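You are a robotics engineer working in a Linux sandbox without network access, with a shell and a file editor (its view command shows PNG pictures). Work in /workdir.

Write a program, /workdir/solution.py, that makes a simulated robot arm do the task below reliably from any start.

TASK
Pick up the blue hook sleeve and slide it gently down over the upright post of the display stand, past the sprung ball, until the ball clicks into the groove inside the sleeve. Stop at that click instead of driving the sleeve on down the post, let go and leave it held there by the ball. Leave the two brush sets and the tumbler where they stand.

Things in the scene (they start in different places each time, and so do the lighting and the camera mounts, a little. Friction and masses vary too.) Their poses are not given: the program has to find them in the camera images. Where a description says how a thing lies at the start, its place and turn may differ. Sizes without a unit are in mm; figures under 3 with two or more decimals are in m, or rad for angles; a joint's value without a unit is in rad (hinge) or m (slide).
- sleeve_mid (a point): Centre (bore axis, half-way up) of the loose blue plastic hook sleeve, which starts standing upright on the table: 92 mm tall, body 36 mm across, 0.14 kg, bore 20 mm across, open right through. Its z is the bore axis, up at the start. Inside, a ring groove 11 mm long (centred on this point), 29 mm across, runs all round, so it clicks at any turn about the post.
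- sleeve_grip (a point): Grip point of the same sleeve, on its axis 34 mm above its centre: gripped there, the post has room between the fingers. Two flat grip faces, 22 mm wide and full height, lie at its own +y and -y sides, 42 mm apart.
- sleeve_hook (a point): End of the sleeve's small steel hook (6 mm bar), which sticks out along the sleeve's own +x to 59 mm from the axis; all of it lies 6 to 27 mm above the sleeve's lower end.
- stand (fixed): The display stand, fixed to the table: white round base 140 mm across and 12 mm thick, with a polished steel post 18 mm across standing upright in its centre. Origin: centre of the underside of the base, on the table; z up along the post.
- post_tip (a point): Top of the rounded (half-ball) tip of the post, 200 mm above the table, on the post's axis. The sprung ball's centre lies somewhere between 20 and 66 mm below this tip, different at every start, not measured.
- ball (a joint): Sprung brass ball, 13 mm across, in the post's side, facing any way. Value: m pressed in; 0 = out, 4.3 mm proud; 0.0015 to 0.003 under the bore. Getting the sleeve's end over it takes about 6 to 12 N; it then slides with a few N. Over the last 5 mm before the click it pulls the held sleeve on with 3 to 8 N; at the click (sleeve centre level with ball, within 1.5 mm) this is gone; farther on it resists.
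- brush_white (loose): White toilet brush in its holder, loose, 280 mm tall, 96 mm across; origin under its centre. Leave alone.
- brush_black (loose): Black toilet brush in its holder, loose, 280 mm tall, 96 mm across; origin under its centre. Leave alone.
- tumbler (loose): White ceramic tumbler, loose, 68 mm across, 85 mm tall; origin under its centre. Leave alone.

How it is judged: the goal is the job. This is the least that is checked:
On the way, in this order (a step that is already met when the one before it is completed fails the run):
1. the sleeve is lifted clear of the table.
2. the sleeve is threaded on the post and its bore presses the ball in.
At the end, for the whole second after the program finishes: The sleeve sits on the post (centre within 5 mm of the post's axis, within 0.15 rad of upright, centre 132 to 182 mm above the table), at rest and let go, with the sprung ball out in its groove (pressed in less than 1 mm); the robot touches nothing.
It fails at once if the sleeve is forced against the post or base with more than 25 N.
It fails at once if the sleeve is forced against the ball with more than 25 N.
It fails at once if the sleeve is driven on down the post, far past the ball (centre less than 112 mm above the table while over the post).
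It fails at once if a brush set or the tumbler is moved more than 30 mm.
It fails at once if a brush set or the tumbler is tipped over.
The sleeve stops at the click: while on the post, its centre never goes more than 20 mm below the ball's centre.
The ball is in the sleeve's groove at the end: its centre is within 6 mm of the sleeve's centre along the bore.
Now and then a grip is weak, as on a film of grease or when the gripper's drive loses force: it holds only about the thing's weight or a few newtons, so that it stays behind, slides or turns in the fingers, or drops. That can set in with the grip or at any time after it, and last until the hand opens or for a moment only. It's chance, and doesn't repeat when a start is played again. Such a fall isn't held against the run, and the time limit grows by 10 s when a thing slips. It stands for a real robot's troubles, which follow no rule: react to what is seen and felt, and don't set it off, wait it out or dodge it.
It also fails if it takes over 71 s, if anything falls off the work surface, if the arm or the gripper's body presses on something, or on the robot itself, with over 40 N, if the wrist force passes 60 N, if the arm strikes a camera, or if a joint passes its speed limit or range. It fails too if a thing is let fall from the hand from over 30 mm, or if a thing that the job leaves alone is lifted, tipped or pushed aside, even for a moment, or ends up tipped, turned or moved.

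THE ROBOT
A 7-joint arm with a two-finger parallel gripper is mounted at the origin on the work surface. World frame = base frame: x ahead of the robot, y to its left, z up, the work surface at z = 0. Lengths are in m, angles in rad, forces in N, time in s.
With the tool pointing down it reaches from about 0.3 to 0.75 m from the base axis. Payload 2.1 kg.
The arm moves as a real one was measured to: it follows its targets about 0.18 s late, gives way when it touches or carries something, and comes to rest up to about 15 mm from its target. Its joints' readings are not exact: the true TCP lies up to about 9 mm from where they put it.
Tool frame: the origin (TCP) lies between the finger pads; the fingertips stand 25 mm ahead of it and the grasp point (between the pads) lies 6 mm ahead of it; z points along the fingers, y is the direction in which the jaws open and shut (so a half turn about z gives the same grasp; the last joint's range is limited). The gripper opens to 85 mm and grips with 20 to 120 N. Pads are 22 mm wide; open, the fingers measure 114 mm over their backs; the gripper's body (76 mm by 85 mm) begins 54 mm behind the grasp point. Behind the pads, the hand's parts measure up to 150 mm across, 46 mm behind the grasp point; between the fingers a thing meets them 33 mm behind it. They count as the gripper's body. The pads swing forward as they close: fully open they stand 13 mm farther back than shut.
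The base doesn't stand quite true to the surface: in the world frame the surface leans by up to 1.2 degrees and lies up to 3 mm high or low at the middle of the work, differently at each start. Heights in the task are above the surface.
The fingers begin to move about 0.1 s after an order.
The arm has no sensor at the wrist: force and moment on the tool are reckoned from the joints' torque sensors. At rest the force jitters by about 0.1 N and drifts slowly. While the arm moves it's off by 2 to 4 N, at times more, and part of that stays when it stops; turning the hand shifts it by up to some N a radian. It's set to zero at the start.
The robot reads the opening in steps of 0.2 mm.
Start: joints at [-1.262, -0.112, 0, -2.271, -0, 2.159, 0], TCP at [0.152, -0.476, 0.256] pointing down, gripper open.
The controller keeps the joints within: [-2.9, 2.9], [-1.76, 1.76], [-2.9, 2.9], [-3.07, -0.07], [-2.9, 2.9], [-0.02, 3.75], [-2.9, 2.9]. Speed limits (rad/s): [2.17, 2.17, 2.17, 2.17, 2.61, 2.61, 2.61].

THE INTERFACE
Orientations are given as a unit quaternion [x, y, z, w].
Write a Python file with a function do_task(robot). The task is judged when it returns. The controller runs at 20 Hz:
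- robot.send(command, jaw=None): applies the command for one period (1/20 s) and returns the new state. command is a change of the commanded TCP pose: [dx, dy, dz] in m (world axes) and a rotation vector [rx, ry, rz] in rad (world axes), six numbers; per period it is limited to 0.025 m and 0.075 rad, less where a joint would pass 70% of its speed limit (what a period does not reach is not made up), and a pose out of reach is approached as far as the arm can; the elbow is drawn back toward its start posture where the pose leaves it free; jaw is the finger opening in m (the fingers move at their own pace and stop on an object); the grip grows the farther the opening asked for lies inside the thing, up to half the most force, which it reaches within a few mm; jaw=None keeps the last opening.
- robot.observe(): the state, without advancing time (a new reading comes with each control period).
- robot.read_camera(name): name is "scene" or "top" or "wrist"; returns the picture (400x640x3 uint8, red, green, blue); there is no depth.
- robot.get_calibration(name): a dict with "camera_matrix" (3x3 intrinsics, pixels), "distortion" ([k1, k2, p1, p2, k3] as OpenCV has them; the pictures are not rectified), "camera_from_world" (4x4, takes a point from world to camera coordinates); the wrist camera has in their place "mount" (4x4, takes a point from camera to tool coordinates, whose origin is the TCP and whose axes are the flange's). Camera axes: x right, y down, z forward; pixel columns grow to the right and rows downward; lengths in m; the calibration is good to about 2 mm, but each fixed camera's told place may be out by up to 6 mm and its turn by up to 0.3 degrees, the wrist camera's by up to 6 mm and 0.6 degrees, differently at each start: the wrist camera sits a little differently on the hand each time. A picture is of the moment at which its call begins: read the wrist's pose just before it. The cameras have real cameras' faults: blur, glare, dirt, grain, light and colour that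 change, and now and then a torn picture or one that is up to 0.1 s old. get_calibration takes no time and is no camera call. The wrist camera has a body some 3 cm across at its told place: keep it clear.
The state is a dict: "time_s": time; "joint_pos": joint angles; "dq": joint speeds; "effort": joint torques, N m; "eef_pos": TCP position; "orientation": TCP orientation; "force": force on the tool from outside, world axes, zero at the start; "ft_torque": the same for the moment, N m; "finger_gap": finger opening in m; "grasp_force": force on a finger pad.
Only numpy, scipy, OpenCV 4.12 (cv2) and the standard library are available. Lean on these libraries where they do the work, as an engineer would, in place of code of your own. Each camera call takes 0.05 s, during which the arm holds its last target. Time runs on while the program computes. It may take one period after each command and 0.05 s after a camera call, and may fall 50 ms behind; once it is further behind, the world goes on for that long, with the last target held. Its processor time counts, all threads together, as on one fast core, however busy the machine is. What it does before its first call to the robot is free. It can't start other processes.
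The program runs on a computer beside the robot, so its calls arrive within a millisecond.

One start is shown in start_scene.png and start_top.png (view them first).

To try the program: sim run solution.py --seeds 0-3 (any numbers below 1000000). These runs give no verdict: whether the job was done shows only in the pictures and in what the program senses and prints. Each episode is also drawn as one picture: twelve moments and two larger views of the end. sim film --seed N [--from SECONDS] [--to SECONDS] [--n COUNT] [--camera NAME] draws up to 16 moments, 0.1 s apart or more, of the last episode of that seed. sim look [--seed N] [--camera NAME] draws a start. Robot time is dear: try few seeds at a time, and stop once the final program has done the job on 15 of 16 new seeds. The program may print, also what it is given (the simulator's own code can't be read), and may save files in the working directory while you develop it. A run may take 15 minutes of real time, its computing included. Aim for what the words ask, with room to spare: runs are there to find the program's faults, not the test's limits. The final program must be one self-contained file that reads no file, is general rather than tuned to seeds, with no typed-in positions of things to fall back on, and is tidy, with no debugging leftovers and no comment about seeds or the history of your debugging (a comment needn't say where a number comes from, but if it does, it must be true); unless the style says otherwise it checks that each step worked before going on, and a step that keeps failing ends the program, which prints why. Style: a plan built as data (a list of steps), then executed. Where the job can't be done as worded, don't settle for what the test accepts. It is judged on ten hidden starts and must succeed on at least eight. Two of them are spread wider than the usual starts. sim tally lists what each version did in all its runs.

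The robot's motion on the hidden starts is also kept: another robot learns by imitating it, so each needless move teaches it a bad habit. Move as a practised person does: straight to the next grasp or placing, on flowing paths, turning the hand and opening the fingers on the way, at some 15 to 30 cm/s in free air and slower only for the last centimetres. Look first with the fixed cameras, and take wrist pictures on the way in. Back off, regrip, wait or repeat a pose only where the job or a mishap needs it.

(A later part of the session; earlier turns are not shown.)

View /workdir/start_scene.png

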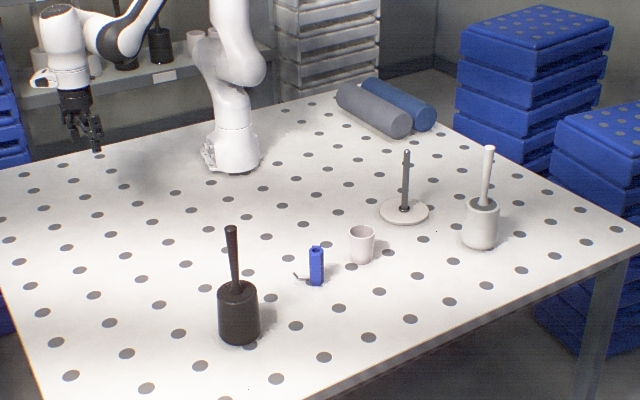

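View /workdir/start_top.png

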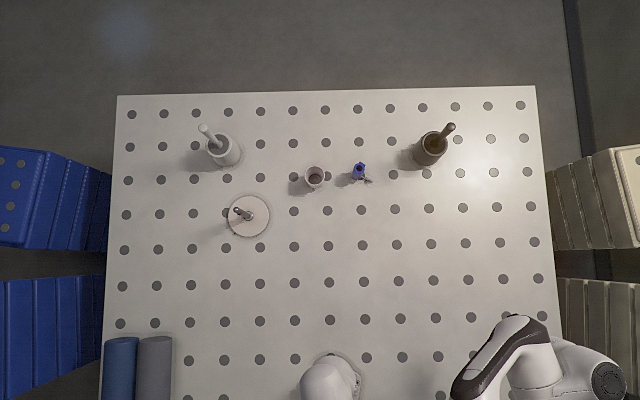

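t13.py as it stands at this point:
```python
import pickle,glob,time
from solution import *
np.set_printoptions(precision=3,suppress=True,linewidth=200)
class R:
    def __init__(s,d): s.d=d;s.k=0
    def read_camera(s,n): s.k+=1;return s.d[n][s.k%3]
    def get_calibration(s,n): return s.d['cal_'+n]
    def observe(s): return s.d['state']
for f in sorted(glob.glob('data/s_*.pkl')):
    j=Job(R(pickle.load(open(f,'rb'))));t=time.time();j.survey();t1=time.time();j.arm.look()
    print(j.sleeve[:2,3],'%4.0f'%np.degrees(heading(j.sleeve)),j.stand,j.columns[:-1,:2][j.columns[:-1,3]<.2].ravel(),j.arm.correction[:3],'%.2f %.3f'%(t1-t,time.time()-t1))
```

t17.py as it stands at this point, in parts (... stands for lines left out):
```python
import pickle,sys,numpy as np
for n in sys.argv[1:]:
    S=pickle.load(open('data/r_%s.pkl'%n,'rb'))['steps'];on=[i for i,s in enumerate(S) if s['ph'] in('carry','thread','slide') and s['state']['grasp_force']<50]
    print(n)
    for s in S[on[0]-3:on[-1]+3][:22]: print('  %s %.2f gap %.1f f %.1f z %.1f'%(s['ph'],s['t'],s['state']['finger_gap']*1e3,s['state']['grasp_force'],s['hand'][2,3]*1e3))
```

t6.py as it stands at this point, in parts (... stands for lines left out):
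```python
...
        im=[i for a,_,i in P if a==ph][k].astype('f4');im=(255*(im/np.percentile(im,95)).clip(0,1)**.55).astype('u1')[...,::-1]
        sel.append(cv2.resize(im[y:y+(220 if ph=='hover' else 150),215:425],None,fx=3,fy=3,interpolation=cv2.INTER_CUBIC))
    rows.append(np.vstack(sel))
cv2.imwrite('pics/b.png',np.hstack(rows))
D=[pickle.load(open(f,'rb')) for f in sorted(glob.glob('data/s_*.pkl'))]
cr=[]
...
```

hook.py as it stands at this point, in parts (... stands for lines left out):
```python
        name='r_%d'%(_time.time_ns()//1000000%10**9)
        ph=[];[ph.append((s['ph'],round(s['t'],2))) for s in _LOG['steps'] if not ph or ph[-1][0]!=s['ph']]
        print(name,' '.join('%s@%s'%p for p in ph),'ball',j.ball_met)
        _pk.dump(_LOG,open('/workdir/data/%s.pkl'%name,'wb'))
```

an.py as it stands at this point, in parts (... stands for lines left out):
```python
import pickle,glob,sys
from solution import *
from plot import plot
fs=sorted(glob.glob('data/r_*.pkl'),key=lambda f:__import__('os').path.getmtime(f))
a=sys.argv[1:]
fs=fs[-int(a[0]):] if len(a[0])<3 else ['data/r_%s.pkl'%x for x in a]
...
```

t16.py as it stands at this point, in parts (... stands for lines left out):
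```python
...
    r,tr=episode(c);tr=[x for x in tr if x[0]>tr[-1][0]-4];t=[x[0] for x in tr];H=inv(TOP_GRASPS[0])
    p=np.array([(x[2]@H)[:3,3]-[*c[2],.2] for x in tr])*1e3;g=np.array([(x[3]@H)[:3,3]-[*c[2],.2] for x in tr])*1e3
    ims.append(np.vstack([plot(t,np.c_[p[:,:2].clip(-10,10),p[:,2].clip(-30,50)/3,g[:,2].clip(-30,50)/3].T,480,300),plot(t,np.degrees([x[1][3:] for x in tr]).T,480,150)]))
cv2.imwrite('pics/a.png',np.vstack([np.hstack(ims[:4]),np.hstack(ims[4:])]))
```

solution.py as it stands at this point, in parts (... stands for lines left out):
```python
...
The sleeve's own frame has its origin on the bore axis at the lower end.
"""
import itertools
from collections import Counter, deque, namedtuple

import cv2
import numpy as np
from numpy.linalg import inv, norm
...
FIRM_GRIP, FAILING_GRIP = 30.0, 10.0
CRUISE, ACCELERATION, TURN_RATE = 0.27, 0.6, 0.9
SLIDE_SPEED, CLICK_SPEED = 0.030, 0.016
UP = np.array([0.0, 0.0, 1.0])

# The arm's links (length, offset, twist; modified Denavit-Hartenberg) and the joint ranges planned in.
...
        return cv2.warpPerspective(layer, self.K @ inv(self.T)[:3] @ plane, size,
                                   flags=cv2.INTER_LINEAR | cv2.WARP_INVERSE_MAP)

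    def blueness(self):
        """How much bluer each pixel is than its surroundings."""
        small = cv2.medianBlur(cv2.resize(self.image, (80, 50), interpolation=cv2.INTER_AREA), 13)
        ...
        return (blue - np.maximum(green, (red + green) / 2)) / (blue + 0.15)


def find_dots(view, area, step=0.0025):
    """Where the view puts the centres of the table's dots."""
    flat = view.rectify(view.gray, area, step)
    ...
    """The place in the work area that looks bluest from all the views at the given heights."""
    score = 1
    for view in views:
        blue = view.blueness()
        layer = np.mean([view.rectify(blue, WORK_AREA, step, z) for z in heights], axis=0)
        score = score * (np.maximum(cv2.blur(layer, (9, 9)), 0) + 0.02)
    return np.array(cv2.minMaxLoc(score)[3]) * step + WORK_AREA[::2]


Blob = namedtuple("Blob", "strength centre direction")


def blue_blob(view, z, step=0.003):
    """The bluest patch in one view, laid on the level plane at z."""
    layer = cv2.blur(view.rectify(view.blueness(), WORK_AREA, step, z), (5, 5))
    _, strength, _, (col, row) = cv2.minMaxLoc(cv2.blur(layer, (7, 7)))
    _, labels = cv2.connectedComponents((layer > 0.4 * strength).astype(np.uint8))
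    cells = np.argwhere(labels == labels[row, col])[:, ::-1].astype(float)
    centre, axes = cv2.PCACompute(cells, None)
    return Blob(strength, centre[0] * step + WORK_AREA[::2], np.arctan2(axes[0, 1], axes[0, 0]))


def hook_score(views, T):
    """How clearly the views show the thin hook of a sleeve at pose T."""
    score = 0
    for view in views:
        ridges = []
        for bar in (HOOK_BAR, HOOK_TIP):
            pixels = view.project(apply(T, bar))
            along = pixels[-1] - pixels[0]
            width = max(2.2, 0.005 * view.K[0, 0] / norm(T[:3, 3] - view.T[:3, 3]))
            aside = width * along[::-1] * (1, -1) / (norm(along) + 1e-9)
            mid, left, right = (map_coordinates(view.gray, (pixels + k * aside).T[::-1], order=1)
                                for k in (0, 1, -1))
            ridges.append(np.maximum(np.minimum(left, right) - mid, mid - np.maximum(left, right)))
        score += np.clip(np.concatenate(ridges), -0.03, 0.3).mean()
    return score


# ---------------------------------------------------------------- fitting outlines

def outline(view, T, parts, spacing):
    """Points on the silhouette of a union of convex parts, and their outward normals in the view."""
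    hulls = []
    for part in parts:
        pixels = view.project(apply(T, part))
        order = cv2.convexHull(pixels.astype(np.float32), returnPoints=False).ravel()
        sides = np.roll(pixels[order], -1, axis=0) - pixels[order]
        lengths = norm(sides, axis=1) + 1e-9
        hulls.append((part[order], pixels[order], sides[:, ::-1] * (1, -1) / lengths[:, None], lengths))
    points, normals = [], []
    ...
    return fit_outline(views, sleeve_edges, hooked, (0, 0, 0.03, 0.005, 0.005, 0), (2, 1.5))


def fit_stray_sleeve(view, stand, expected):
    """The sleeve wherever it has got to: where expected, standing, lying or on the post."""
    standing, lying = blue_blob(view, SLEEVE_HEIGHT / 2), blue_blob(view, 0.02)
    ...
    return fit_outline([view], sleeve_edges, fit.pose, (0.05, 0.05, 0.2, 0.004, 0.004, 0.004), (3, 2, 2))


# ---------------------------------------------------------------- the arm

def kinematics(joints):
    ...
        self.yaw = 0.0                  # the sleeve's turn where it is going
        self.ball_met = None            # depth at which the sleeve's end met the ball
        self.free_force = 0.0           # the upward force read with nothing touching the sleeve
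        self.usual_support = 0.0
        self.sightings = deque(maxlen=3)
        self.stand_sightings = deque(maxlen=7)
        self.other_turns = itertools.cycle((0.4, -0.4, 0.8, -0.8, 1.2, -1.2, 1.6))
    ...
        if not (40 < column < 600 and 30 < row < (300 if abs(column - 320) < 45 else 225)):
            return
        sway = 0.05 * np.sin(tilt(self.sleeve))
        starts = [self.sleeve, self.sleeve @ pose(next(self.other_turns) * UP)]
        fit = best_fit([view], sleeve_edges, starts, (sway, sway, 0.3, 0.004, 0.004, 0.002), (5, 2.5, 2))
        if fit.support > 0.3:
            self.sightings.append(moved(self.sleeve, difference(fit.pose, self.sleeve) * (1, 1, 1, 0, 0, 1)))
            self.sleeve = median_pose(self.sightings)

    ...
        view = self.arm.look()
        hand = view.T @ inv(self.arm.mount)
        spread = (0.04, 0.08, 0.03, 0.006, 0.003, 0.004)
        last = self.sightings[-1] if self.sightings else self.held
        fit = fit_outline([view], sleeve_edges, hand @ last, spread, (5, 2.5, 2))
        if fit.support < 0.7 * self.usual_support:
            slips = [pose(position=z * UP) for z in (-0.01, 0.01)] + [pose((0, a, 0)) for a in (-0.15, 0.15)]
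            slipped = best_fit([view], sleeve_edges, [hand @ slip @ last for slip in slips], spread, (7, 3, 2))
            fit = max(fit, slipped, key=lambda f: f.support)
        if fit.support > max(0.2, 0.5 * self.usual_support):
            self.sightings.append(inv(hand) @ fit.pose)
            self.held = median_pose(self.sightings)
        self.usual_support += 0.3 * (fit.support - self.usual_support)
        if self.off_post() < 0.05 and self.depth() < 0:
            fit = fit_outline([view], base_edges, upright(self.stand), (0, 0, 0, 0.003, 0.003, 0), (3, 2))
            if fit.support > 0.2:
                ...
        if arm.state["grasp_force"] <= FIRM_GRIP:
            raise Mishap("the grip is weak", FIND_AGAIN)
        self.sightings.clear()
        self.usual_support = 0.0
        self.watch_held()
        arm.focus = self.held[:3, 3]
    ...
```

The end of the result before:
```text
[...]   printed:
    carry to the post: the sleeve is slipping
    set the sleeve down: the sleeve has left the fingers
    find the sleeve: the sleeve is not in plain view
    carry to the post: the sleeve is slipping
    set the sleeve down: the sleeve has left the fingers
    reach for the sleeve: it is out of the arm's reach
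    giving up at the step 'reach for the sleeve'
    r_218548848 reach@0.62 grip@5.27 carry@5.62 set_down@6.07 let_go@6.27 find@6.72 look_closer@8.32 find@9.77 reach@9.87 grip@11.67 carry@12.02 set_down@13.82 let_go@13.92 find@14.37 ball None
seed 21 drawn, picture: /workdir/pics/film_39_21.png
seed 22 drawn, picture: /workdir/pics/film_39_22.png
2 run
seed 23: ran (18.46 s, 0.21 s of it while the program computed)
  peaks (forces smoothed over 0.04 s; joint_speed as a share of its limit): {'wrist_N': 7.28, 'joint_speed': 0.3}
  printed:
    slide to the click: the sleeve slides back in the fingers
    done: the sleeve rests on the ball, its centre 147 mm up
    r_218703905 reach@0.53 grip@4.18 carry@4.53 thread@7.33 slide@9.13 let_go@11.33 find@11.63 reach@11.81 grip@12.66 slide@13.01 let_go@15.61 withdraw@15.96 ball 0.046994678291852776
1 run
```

```bash
cd /workdir; cat > wp.py <<'E'
import pickle,sys
from solution import *
L=pickle.load(open('data/r_%s.pkl'%sys.argv[1],'rb'));t0,t1=map(float,sys.argv[2:4]);n=12
P=[p for p in L['pics'] if t0<=p['t']<=t1];P=[P[int(i)] for i in np.unique(np.linspace(0,len(P)-1,n).round())];o=[]
for p in P:
    im=p['im'] if p['im'].ndim==3 else cv2.imdecode(p['im'],1)
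    v=View(im,L['K'],p['T']);x=(v.tone*200).clip(0,255).astype('u1')[...,::-1].copy()
    s=next((s for s in L['steps'] if s['t']>p['t']),L['steps'][-1]);T=s['sleeve'] if s['held'] is None else p['T']@inv(p['mount'])@s['held']
    try:
        for pts,_,_ in sleeve_edges(v,T):
            for q in v.project(apply(T,pts)): cv2.circle(x,tuple(q.round().astype(int).tolist()),0,(0,0,255),-1)
        cv2.polylines(x,[v.project(apply(T,np.vstack([HOOK_BAR,HOOK_TIP]))).astype('i4')],False,(0,255,0))
    except Exception as e: print(e)
    cv2.putText(x,'%.2f %s z%.0f'%(p['t'],s['ph'],p['hand'][2,3]*1e3),(5,20),0,.7,(0,0,255),2);o.append(x)
o+=[o[0]*0]*(n-len(o));cv2.imwrite('pics/b.png',np.vstack([np.hstack(o[i:i+3]) for i in range(0,n,3)]))
E
python - <<'E'
h=open('/workdir/hook.py').read()
h=h.replace("        _pk.dump(_LOG","        for p in _LOG['pics']: p['im']=cv2.imencode('.jpg',p['im'],[1,97])[1].ravel()\n        _pk.dump(_LOG")
open('/workdir/hook.py','w').write(h)
E
python wp.py 218457106 5.2 11; mv pics/b.png pics/c.png; python wp.py 218548848 5.6 15; rm data/r_218611666.pkl
```

View /workdir/pics/c.png

View /workdir/pics/b.png

View /workdir/pics/film_39_21.png

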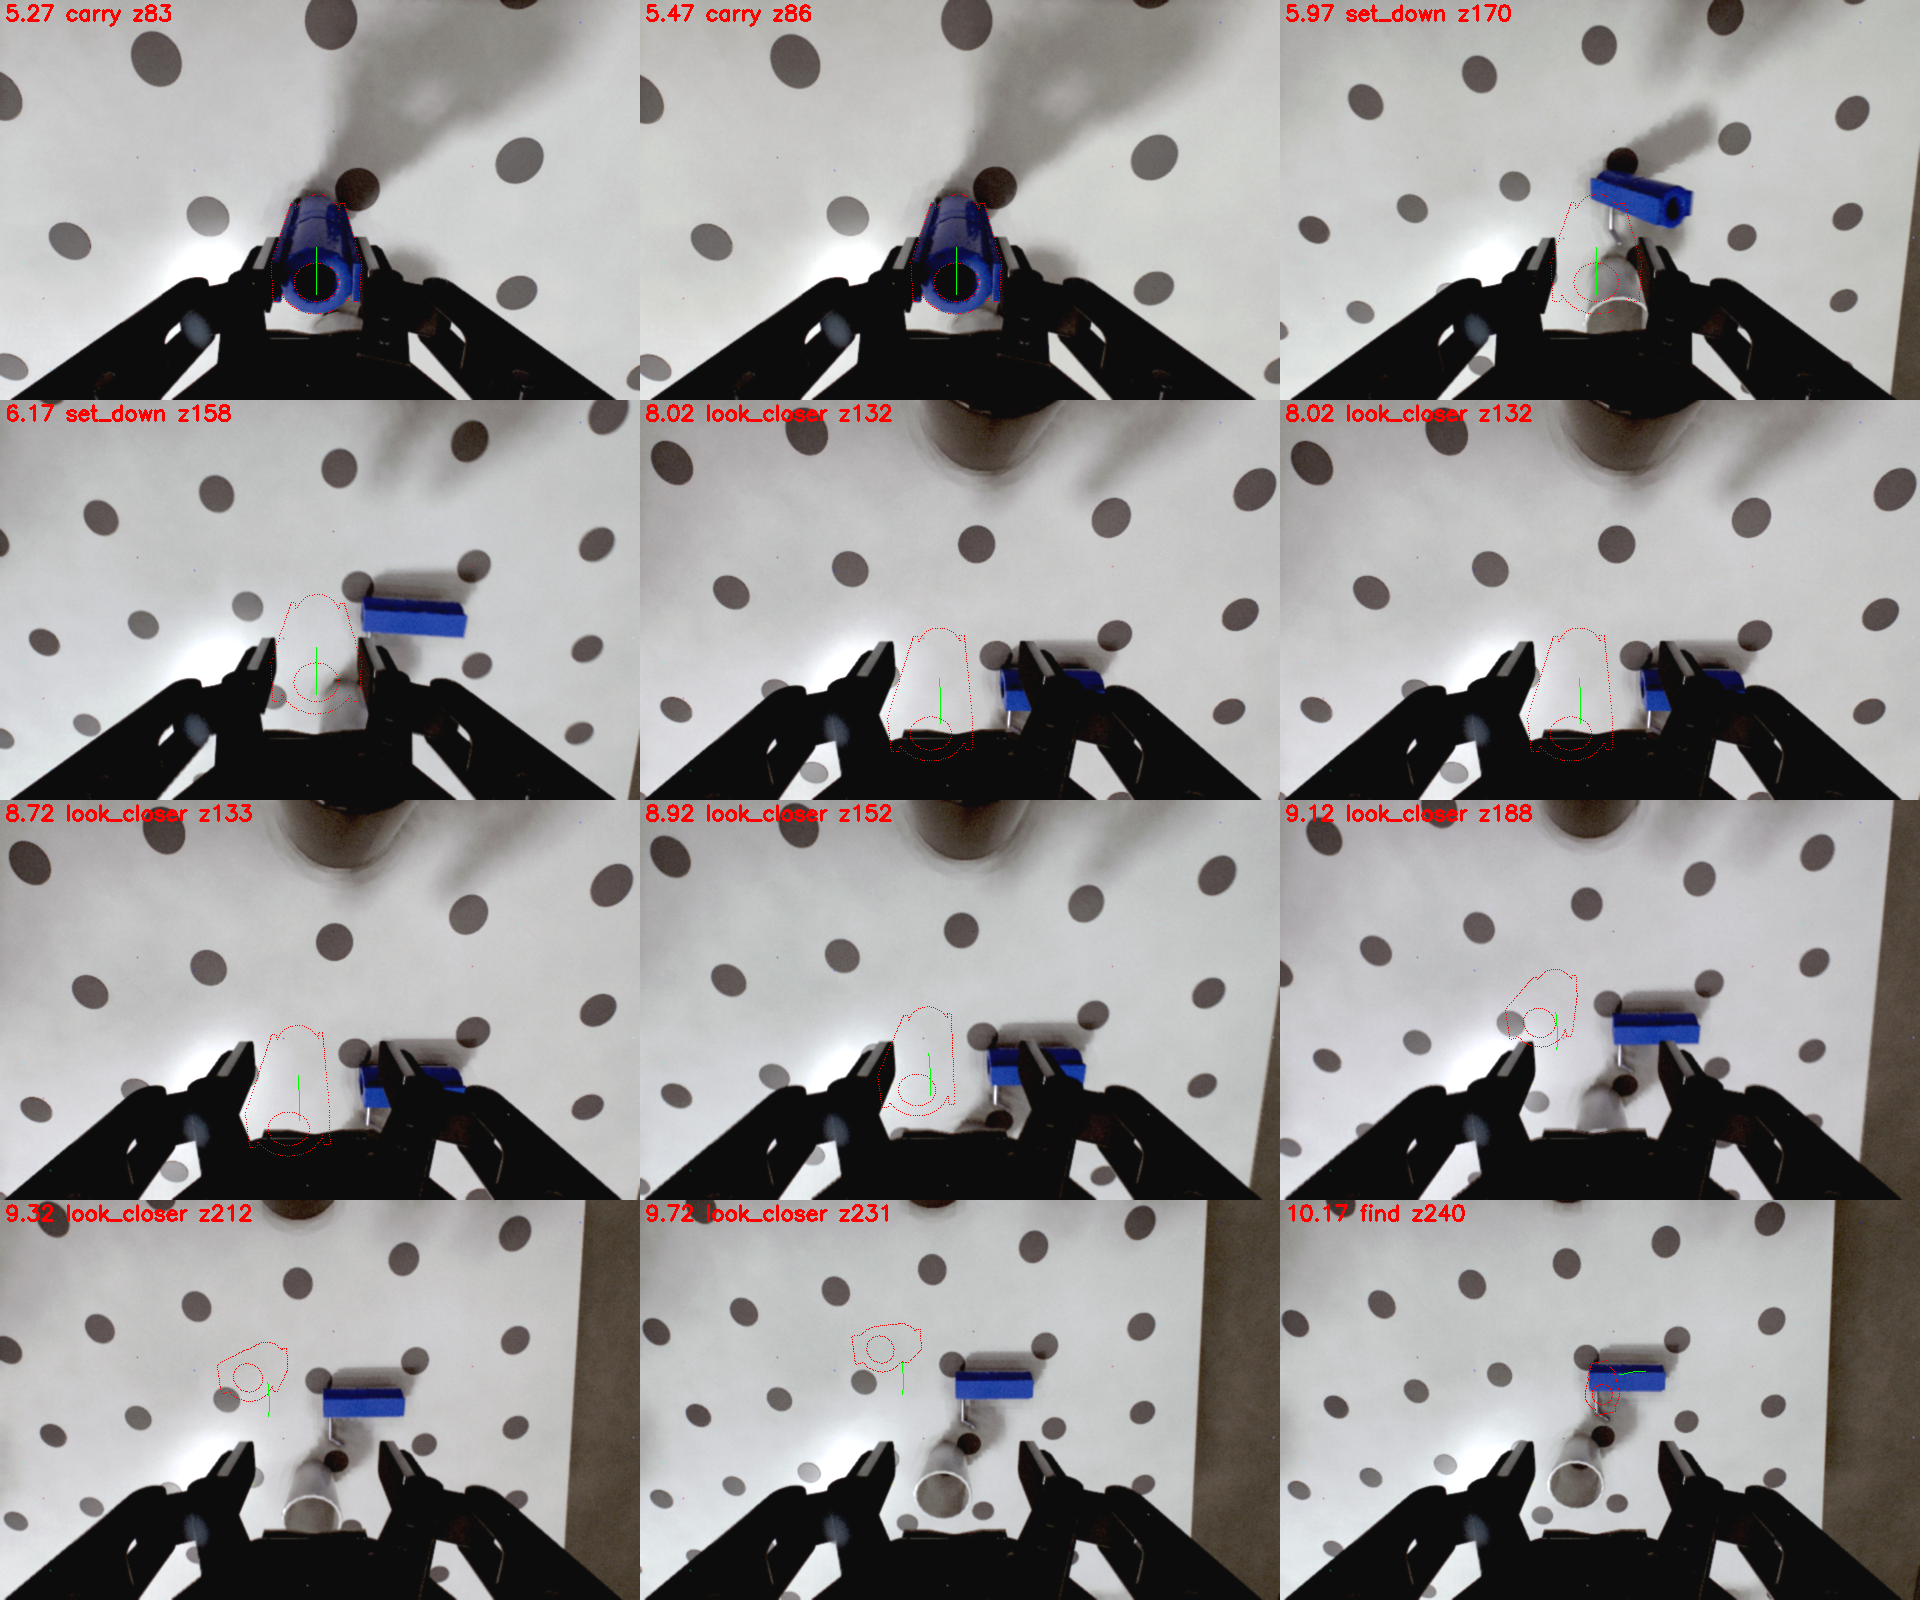

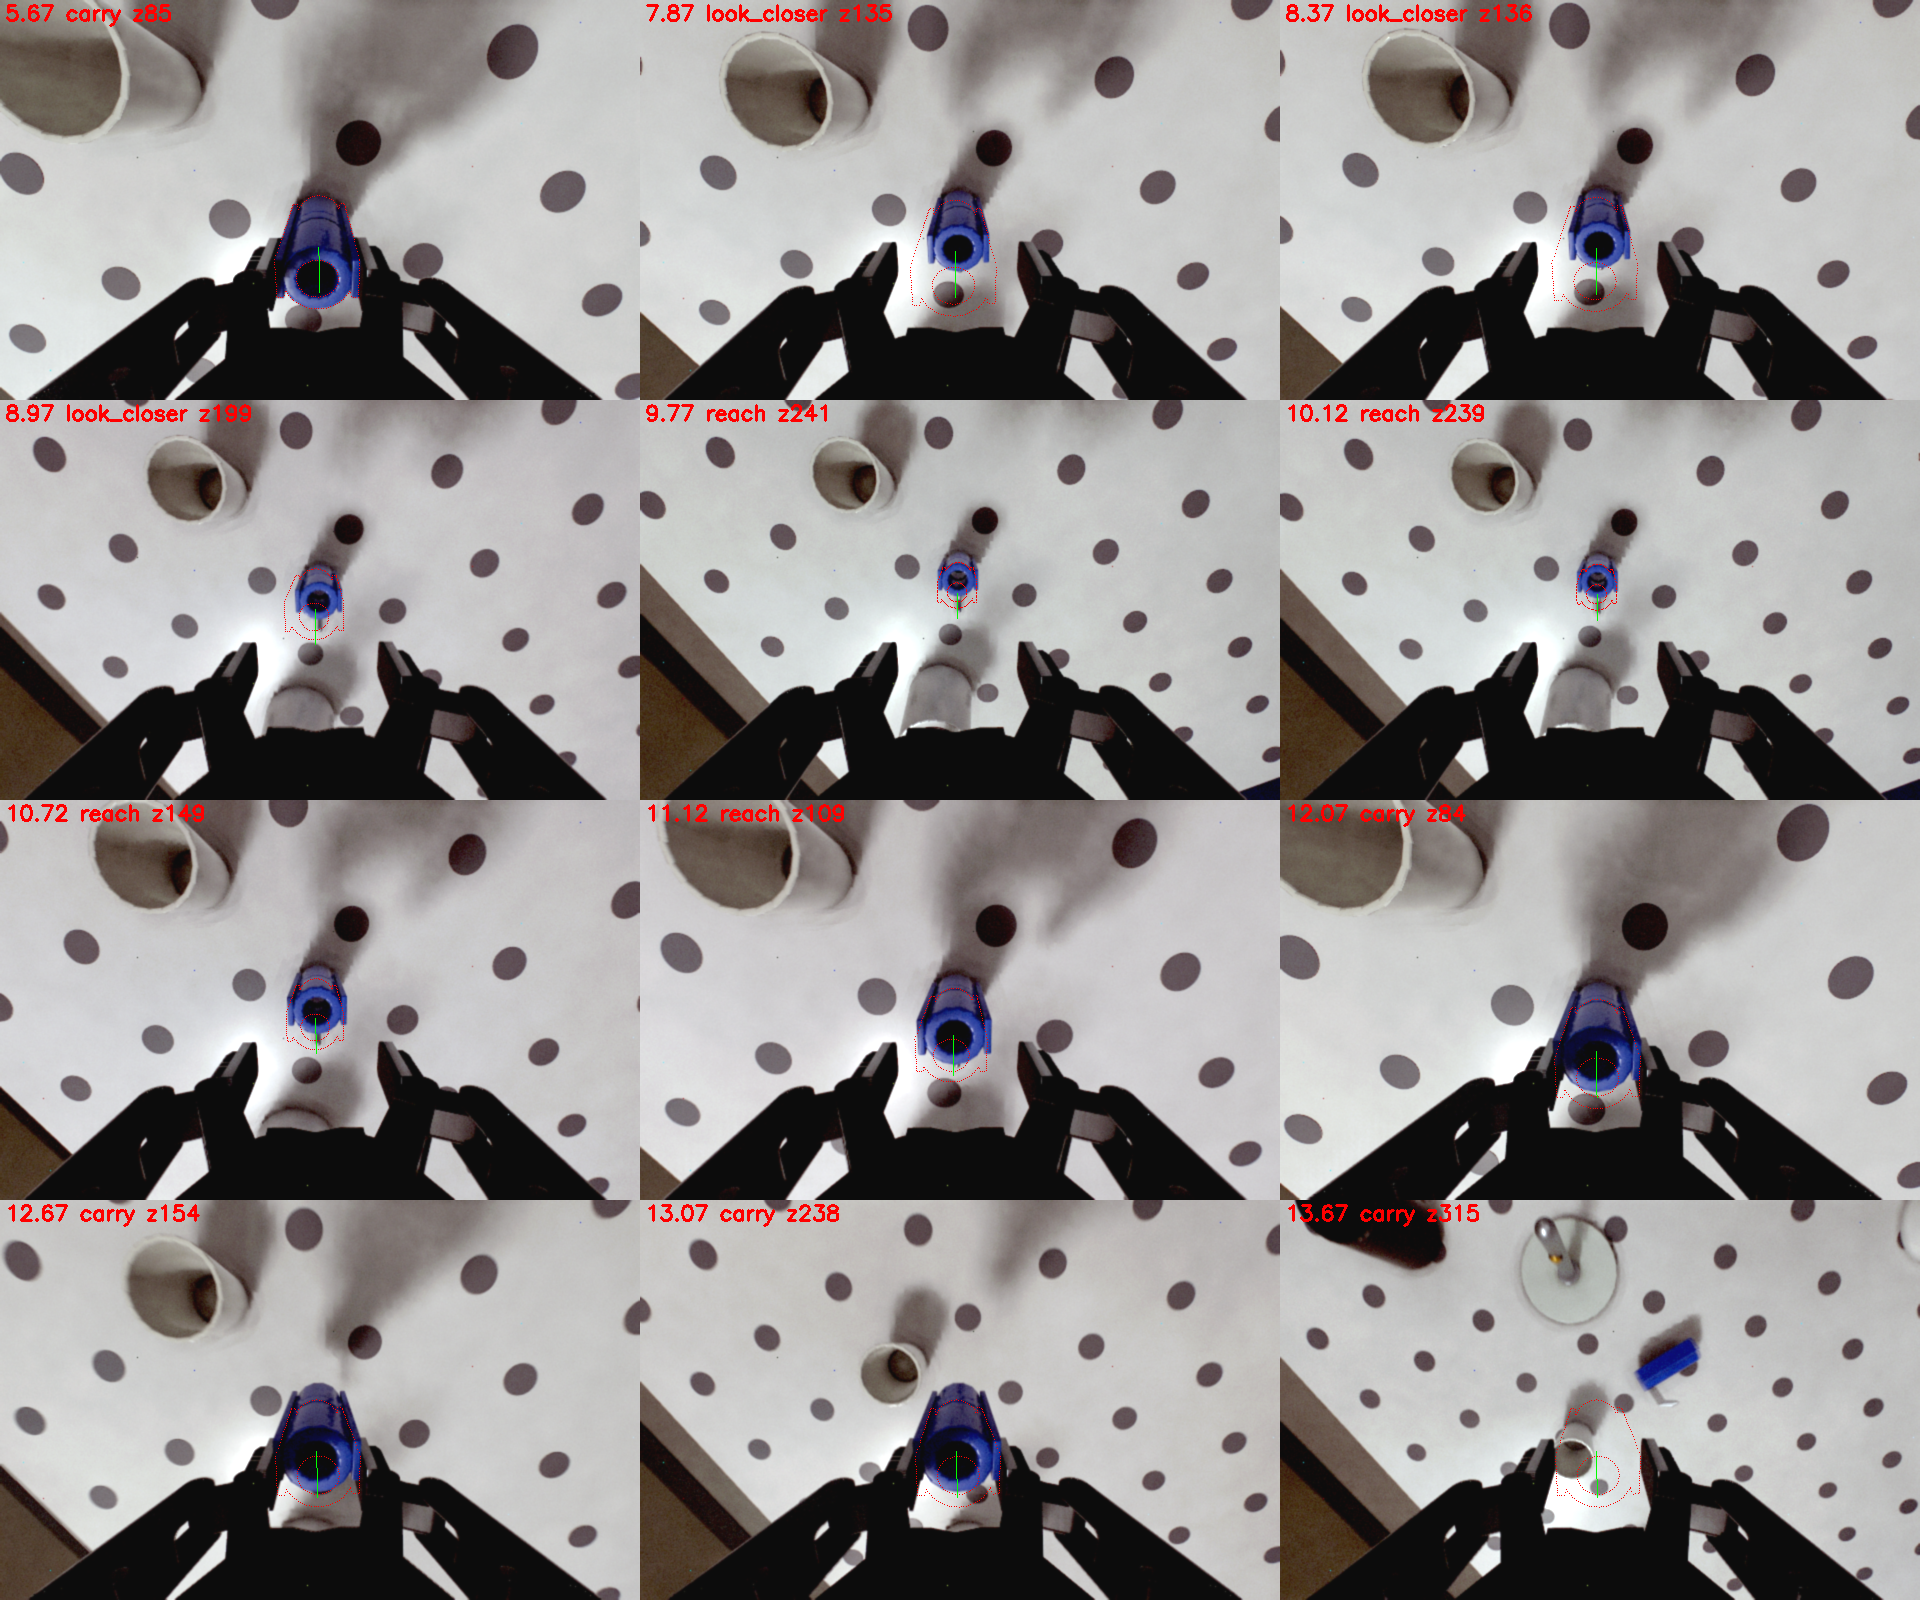

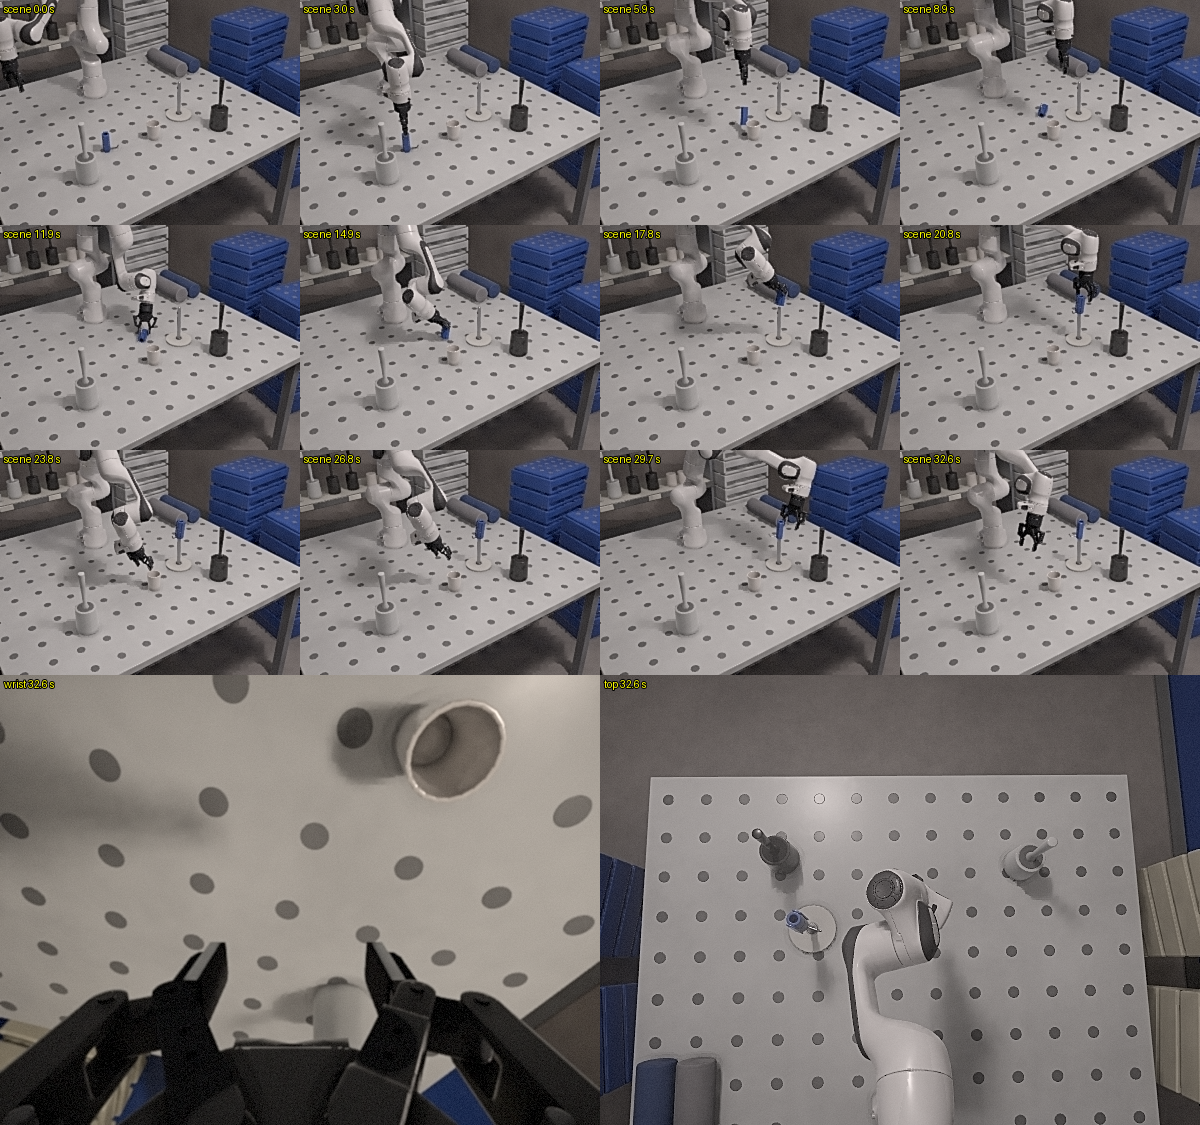

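```bash
cd /workdir; python - <<'E'
s=open('solution.py').read()
def rep(a,b):
    global s
    assert s.count(a)==1,(a,s.count(a)); s=s.replace(a,b)
def cut(a,b,new):
    global s
    i=s.index(a);j=s.index(b,i);s=s[:i]+new+s[j:]
rep("from collections import Counter, deque, namedtuple\n","from collections import Counter, deque, namedtuple\nfrom functools import cached_property\n")
cut("    def blueness(self):","def find_dots",'''    def level_point(self, pixel, z):
        """Where the ray through a pixel meets the level plane at z."""
        ray = self.T[:3, :3] @ inv(self.K) @ at_height(pixel, 1.0)
        return self.T[:3, 3] + ray * (z - self.T[2, 3]) / ray[2]

    @cached_property
    def blueness(self):
        """How much bluer each pixel is than the bright table around it."""
        small = cv2.resize(self.image, (80, 50), interpolation=cv2.INTER_AREA)
        small = cv2.medianBlur(cv2.dilate(small, np.ones((5, 5), np.uint8)), 13)
        white = cv2.resize(small.astype(np.float32) + 1, self.image.shape[1::-1])
        red, green, blue = cv2.split(self.image / white)
        return (blue - np.maximum(green, (red + green) / 2)) / (blue + 0.15)

    @cached_property
    def evidence(self):
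        """1 where the sleeve shows, -1 where it is not, 0 where something dark may hide it."""
        return np.clip((self.blueness - 0.12) / 0.08, -np.clip(3 * self.tone[..., 1] - 1, 0, 1), 1)


''')
rep("""        blue = view.blueness()
        layer = np.mean([view.rectify(blue,""","""        layer = np.mean([view.rectify(view.blueness,""")
cut("Blob = namedtuple","def hook_score",'''def blue_blob(view, z, step=0.003):
    """Centre and long direction of the bluest patch in one view, laid on the level plane at z."""
    layer = cv2.blur(view.rectify(view.evidence + 1, WORK_AREA, step, z), (3, 3))
    col, row = cv2.minMaxLoc(cv2.GaussianBlur(layer, (0, 0), 5))[3]
    _, labels = cv2.connectedComponents((layer > 1.2).astype(np.uint8))
    cells = np.argwhere(labels == labels[row, col])[:, ::-1].astype(float)
    centre, axes = cv2.PCACompute(cells, None)
    return centre[0] * step + WORK_AREA[::2], np.arctan2(axes[0, 1], axes[0, 0])


def match_silhouette(view, T, reach=0):
    """Shift a sleeve at T level, by up to `reach` pixels, to cover the most blue.

    Returns the shifted pose and the mean evidence under it.
    """
    hulls = [cv2.convexHull(view.project(apply(T, part)).clip(-999, 1999).astype(np.float32))
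             for part in SLEEVE_PARTS]
    left, top, width, height = cv2.boundingRect(np.vstack(hulls))
    if max(width, height) > 300:
        return T, 0.0
    mask = np.zeros((height, width), np.float32)
    for hull in hulls:
        cv2.fillConvexPoly(mask, np.round(hull - (left, top)).astype(np.int32), 1.0)
    corner = np.float32([[1, 0, reach - left], [0, 1, reach - top]])
    patch = cv2.warpAffine(view.evidence, corner, (width + 2 * reach, height + 2 * reach))
    _, best, _, shift = cv2.minMaxLoc(cv2.matchTemplate(patch, mask, cv2.TM_CCORR))
    centre = (T @ SLEEVE_CENTRE)[:3, 3]
    if reach:
        T = pose(position=view.level_point(view.project(centre) + shift - reach, centre[2]) - centre) @ T
    return T, best / max(mask.sum(), 1)


def agreement(view, T):
    return match_silhouette(view, T)[1]


''')
cut("def fit_stray_sleeve","# ---------------------------------------------------------------- the arm",'''def track_sleeve(view, starts, spread):
    """The best fit of the sleeve from several starts, judged by its colour as well as its outline."""
    fits = [fit_outline([view], sleeve_edges, start, spread, (6, 3, 2)) for start in starts]
    return max((Fit(T, support * max(0.0, agreement(view, T))) for T, support in fits),
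               key=lambda fit: fit.support)


def guess_sleeve(views, stand):
    """A rough pose of the sleeve wherever it has got to: standing, lying or on the post."""
    guesses = [upright(stand, 0, z) for z in np.arange(0.086, 0.19, 0.006)]
    for view in views:
        guesses.append(match_silhouette(view, upright(blue_blob(view, SLEEVE_HEIGHT / 2)[0]), 25)[0])
        lying = upright(*blue_blob(view, 0.02), 0.02) @ pose((0, np.pi / 2, 0)) @ inv(SLEEVE_CENTRE)
        guesses.append(match_silhouette(view, lying, 25)[0])
    return max(guesses, key=lambda T: sum(max(-0.3, agreement(view, T)) for view in views))


''')
cut("        starts = [self.sleeve, self.sleeve @ pose(next","            self.sightings.append(moved",'''        other = match_silhouette(view, self.sleeve @ pose(next(self.other_turns) * UP), 15)[0]
        fit = track_sleeve(view, [self.sleeve, other], (sway, sway, 0.3, 0.004, 0.004, 0.002))
        if fit.support > SEEN:
''')
cut("        last = self.sightings[-1] if","        if self.off_post() < 0.05",'''        last = self.sightings[-1] if self.sightings else self.held
        fit = track_sleeve(view, [hand @ last], spread)
        if fit.support < 0.75 * self.usual_support:
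            slips = [pose(position=z * UP) for z in (-0.012, 0.012)] + [pose((0, a, 0)) for a in (-0.2, 0.2)]
            fit = max(fit, track_sleeve(view, [hand @ slip @ last for slip in slips], spread),
                      key=lambda f: f.support)
        if fit.support > max(SEEN, 0.5 * self.usual_support):
            self.sightings.append(inv(hand) @ fit.pose)
            self.held = median_pose(self.sightings)
        self.usual_support += 0.2 * (fit.support - self.usual_support)
''')
rep("        self.usual_support = 0.0\n        self.watch_held()","        self.usual_support = 0.5\n        self.watch_held()")
rep("UP = np.array([0.0","SEEN = 0.15                             # least support of a wrist view's fit that is believed\nUP = np.array([0.0")
open('solution.py','w').write(s)
E
cat > t18.py <<'E'
import pickle,glob,time
from solution import *
np.set_printoptions(precision=2,suppress=True,linewidth=220)
o=[]
for f in sorted(glob.glob('data/r_*.pkl')):
    L=pickle.load(open(f,'rb'));R={};tt=[]
    for p in L['pics'][::3]:
        s=next((s for s in L['steps'] if s['t']>p['t']),L['steps'][-1])
        if s['ph'] not in('reach','carry','thread','slide') or (s['ph']=='reach' and norm(p['hand'][:2,3]-s['sleeve'][:2,3])>.08): continue
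        v=View(p['im'],L['K'],p['T']);T=s['sleeve'] if s['held'] is None else p['T']@inv(p['mount'])@s['held']
        t=time.time();fit=track_sleeve(v,[T],(.04,.04,.1,.004,.004,.003));tt.append(time.time()-t);R.setdefault(s['ph'],[]).append((fit.support,agreement(v,fit.pose)))
        if s['ph']=='carry': e=v.evidence
    o.append(cv2.resize(((e+1)*127).astype('u1'),(384,240)))
    print(f[7:16],{k:np.r_[np.min(x,0),np.median(x,0)] for k,x in R.items()},'%.3f'%np.mean(tt))
o+=[o[0]*0]*(-len(o)%5);cv2.imwrite('pics/a.png',np.vstack([np.hstack(o[i:i+5]) for i in range(0,len(o),5)]))
E
OMP_NUM_THREADS=1 python t18.py | sed 's/array//g'; OMP_NUM_THREADS=1 python t13.py | cut -c1-20 | paste -sd' '
```

View /workdir/pics/a.png

```text
217165020 {'reach': ([0.45, 0.74, 0.45, 0.76], dtype=float32), 'carry': ([0.36, 0.59, 0.39, 0.65], dtype=float32), 'thread': ([0.38, 0.61, 0.38, 0.61], dtype=float32), 'slide': ([0.36, 0.61, 0.39, 0.62], dtype=float32)} 0.021
217173051 {'reach': ([0.67, 0.93, 0.69, 0.94], dtype=float32), 'carry': ([0.57, 0.95, 0.61, 0.95], dtype=float32), 'thread': ([0.6 , 0.95, 0.63, 0.96], dtype=float32), 'slide': ([0.44, 0.77, 0.57, 0.86], dtype=float32)} 0.016
217181698 {'reach': ([0.66, 0.88, 0.68, 0.89], dtype=float32), 'carry': ([0.45, 0.73, 0.48, 0.81], dtype=float32), 'thread': ([0.46, 0.73, 0.49, 0.74], dtype=float32), 'slide': ([0.47, 0.68, 0.49, 0.73], dtype=float32)} 0.015
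217647151 {'reach': ([0.56, 0.81, 0.61, 0.85], dtype=float32), 'carry': ([0.2, 0.7, 0.2, 0.7], dtype=float32)} 0.015
217651384 {'reach': ([0.36, 0.75, 0.55, 0.86], dtype=float32), 'carry': ([0.52, 0.9 , 0.61, 0.94], dtype=float32), 'thread': ([0.65, 0.95, 0.66, 0.95], dtype=float32), 'slide': ([0.62, 0.93, 0.65, 0.96], dtype=float32)} 0.015
217653066 {'reach': ([0.29, 0.69, 0.48, 0.79], dtype=float32), 'carry': ([0.5 , 0.88, 0.57, 0.9 ], dtype=float32), 'thread': ([0.58, 0.9 , 0.6 , 0.91], dtype=float32), 'slide': ([0.61, 0.88, 0.63, 0.9 ], dtype=float32)} 0.018
217662579 {'reach': ([0.55, 0.83, 0.63, 0.86], dtype=float32), 'carry': ([0.56, 0.84, 0.58, 0.88], dtype=float32), 'thread': ([0.56, 0.83, 0.56, 0.83], dtype=float32), 'slide': ([0.52, 0.79, 0.57, 0.85], dtype=float32)} 0.020
217686615 {'reach': ([0.76, 0.93, 0.76, 0.93], dtype=float32), 'carry': ([0.01, 0.08, 0.35, 0.52], dtype=float32)} 0.023
217706544 {'reach': ([0.7 , 0.94, 0.7 , 0.94], dtype=float32), 'carry': ([0.66, 0.93, 0.7 , 0.95], dtype=float32), 'thread': ([0.71, 0.94, 0.71, 0.94], dtype=float32), 'slide': ([0.66, 0.89, 0.68, 0.94], dtype=float32)} 0.018
217707428 {'reach': ([0.75, 0.96, 0.75, 0.96], dtype=float32), 'carry': ([0.58, 0.93, 0.63, 0.97], dtype=float32), 'thread': ([0.64, 0.94, 0.64, 0.94], dtype=float32), 'slide': ([0.43, 0.75, 0.62, 0.92], dtype=float32)} 0.021
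217708973 {'reach': ([0.74, 0.97, 0.74, 0.98], dtype=float32), 'carry': ([0.67, 0.96, 0.71, 0.97], dtype=float32), 'thread': ([0.72, 0.97, 0.74, 0.97], dtype=float32), 'slide': ([0.72, 0.96, 0.74, 0.97], dtype=float32)} 0.020
218240154 {'reach': ([0.6 , 0.91, 0.67, 0.92], dtype=float32), 'carry': ([0.53, 0.87, 0.6 , 0.91], dtype=float32), 'thread': ([0.64, 0.93, 0.64, 0.93], dtype=float32), 'slide': ([0.63, 0.9 , 0.66, 0.93], dtype=float32)} 0.019
218252147 {'reach': ([0.73, 0.93, 0.73, 0.94], dtype=float32), 'carry': ([0.62, 0.92, 0.67, 0.95], dtype=float32), 'thread': ([0.68, 0.93, 0.71, 0.93], dtype=float32), 'slide': ([0.62, 0.87, 0.69, 0.93], dtype=float32)} 0.015
218252655 {'reach': ([0.66, 0.82, 0.69, 0.84], dtype=float32), 'carry': ([0.41, 0.69, 0.44, 0.72], dtype=float32), 'thread': ([0.52, 0.76, 0.52, 0.76], dtype=float32), 'slide': ([0.41, 0.67, 0.47, 0.7 ], dtype=float32)} 0.015
218257055 {'reach': ([0.49, 0.8 , 0.57, 0.86], dtype=float32), 'carry': ([0.52, 0.79, 0.57, 0.86], dtype=float32), 'thread': ([0.57, 0.86, 0.57, 0.87], dtype=float32), 'slide': ([0.44, 0.82, 0.57, 0.86], dtype=float32)} 0.015
218321003 {'reach': ([0.42, 0.66, 0.5 , 0.75], dtype=float32), 'carry': ([0.46, 0.7 , 0.56, 0.77], dtype=float32), 'thread': ([0.51, 0.66, 0.51, 0.67], dtype=float32), 'slide': ([0.48, 0.66, 0.49, 0.68], dtype=float32)} 0.017
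218342314 {'reach': ([0.61, 0.88, 0.63, 0.89], dtype=float32), 'carry': ([0.65, 0.91, 0.68, 0.93], dtype=float32), 'thread': ([0.69, 0.92, 0.7 , 0.92], dtype=float32), 'slide': ([0.54, 0.8 , 0.69, 0.92], dtype=float32)} 0.015
218457106 {'reach': ([0.56, 0.78, 0.56, 0.78], dtype=float32), 'carry': ([0.45, 0.75, 0.45, 0.75], dtype=float32)} 0.015
218548848 {'reach': ([0.09, 0.39, 0.1 , 0.48], dtype=float32), 'carry': ([0.09, 0.45, 0.11, 0.49], dtype=float32)} 0.023
218703905 {'reach': ([0.52, 0.74, 0.58, 0.8 ], dtype=float32), 'carry': ([0.54, 0.81, 0.58, 0.83], dtype=float32), 'thread': ([0.59, 0.81, 0.61, 0.82], dtype=float32), 'slide': ([0.54, 0.77, 0.61, 0.82], dtype=float32)} 0.023
[0.565 0.118] -176 [ [ 0.482 -0.076]   37 [0.456 0.346]    9 [ [ 0.619 -0.073]  -20 [0.567 0.247]  -68 [ [ 0.594 -0.126]  -76 [ 0.512 -0.262]  -24 [0.627 0.099]  -48 [ [ 0.617 -0.219]   31 [ 0.574 -0.215]  -48 [ 0.489 -0.144]   68 [0.639 0.145]  140 [ [0.444 0.288]   40 [ [0.486 0.253]  128 [ [ 0.503 -0.128]  -96 [0.594 0.272]  -16 [
```

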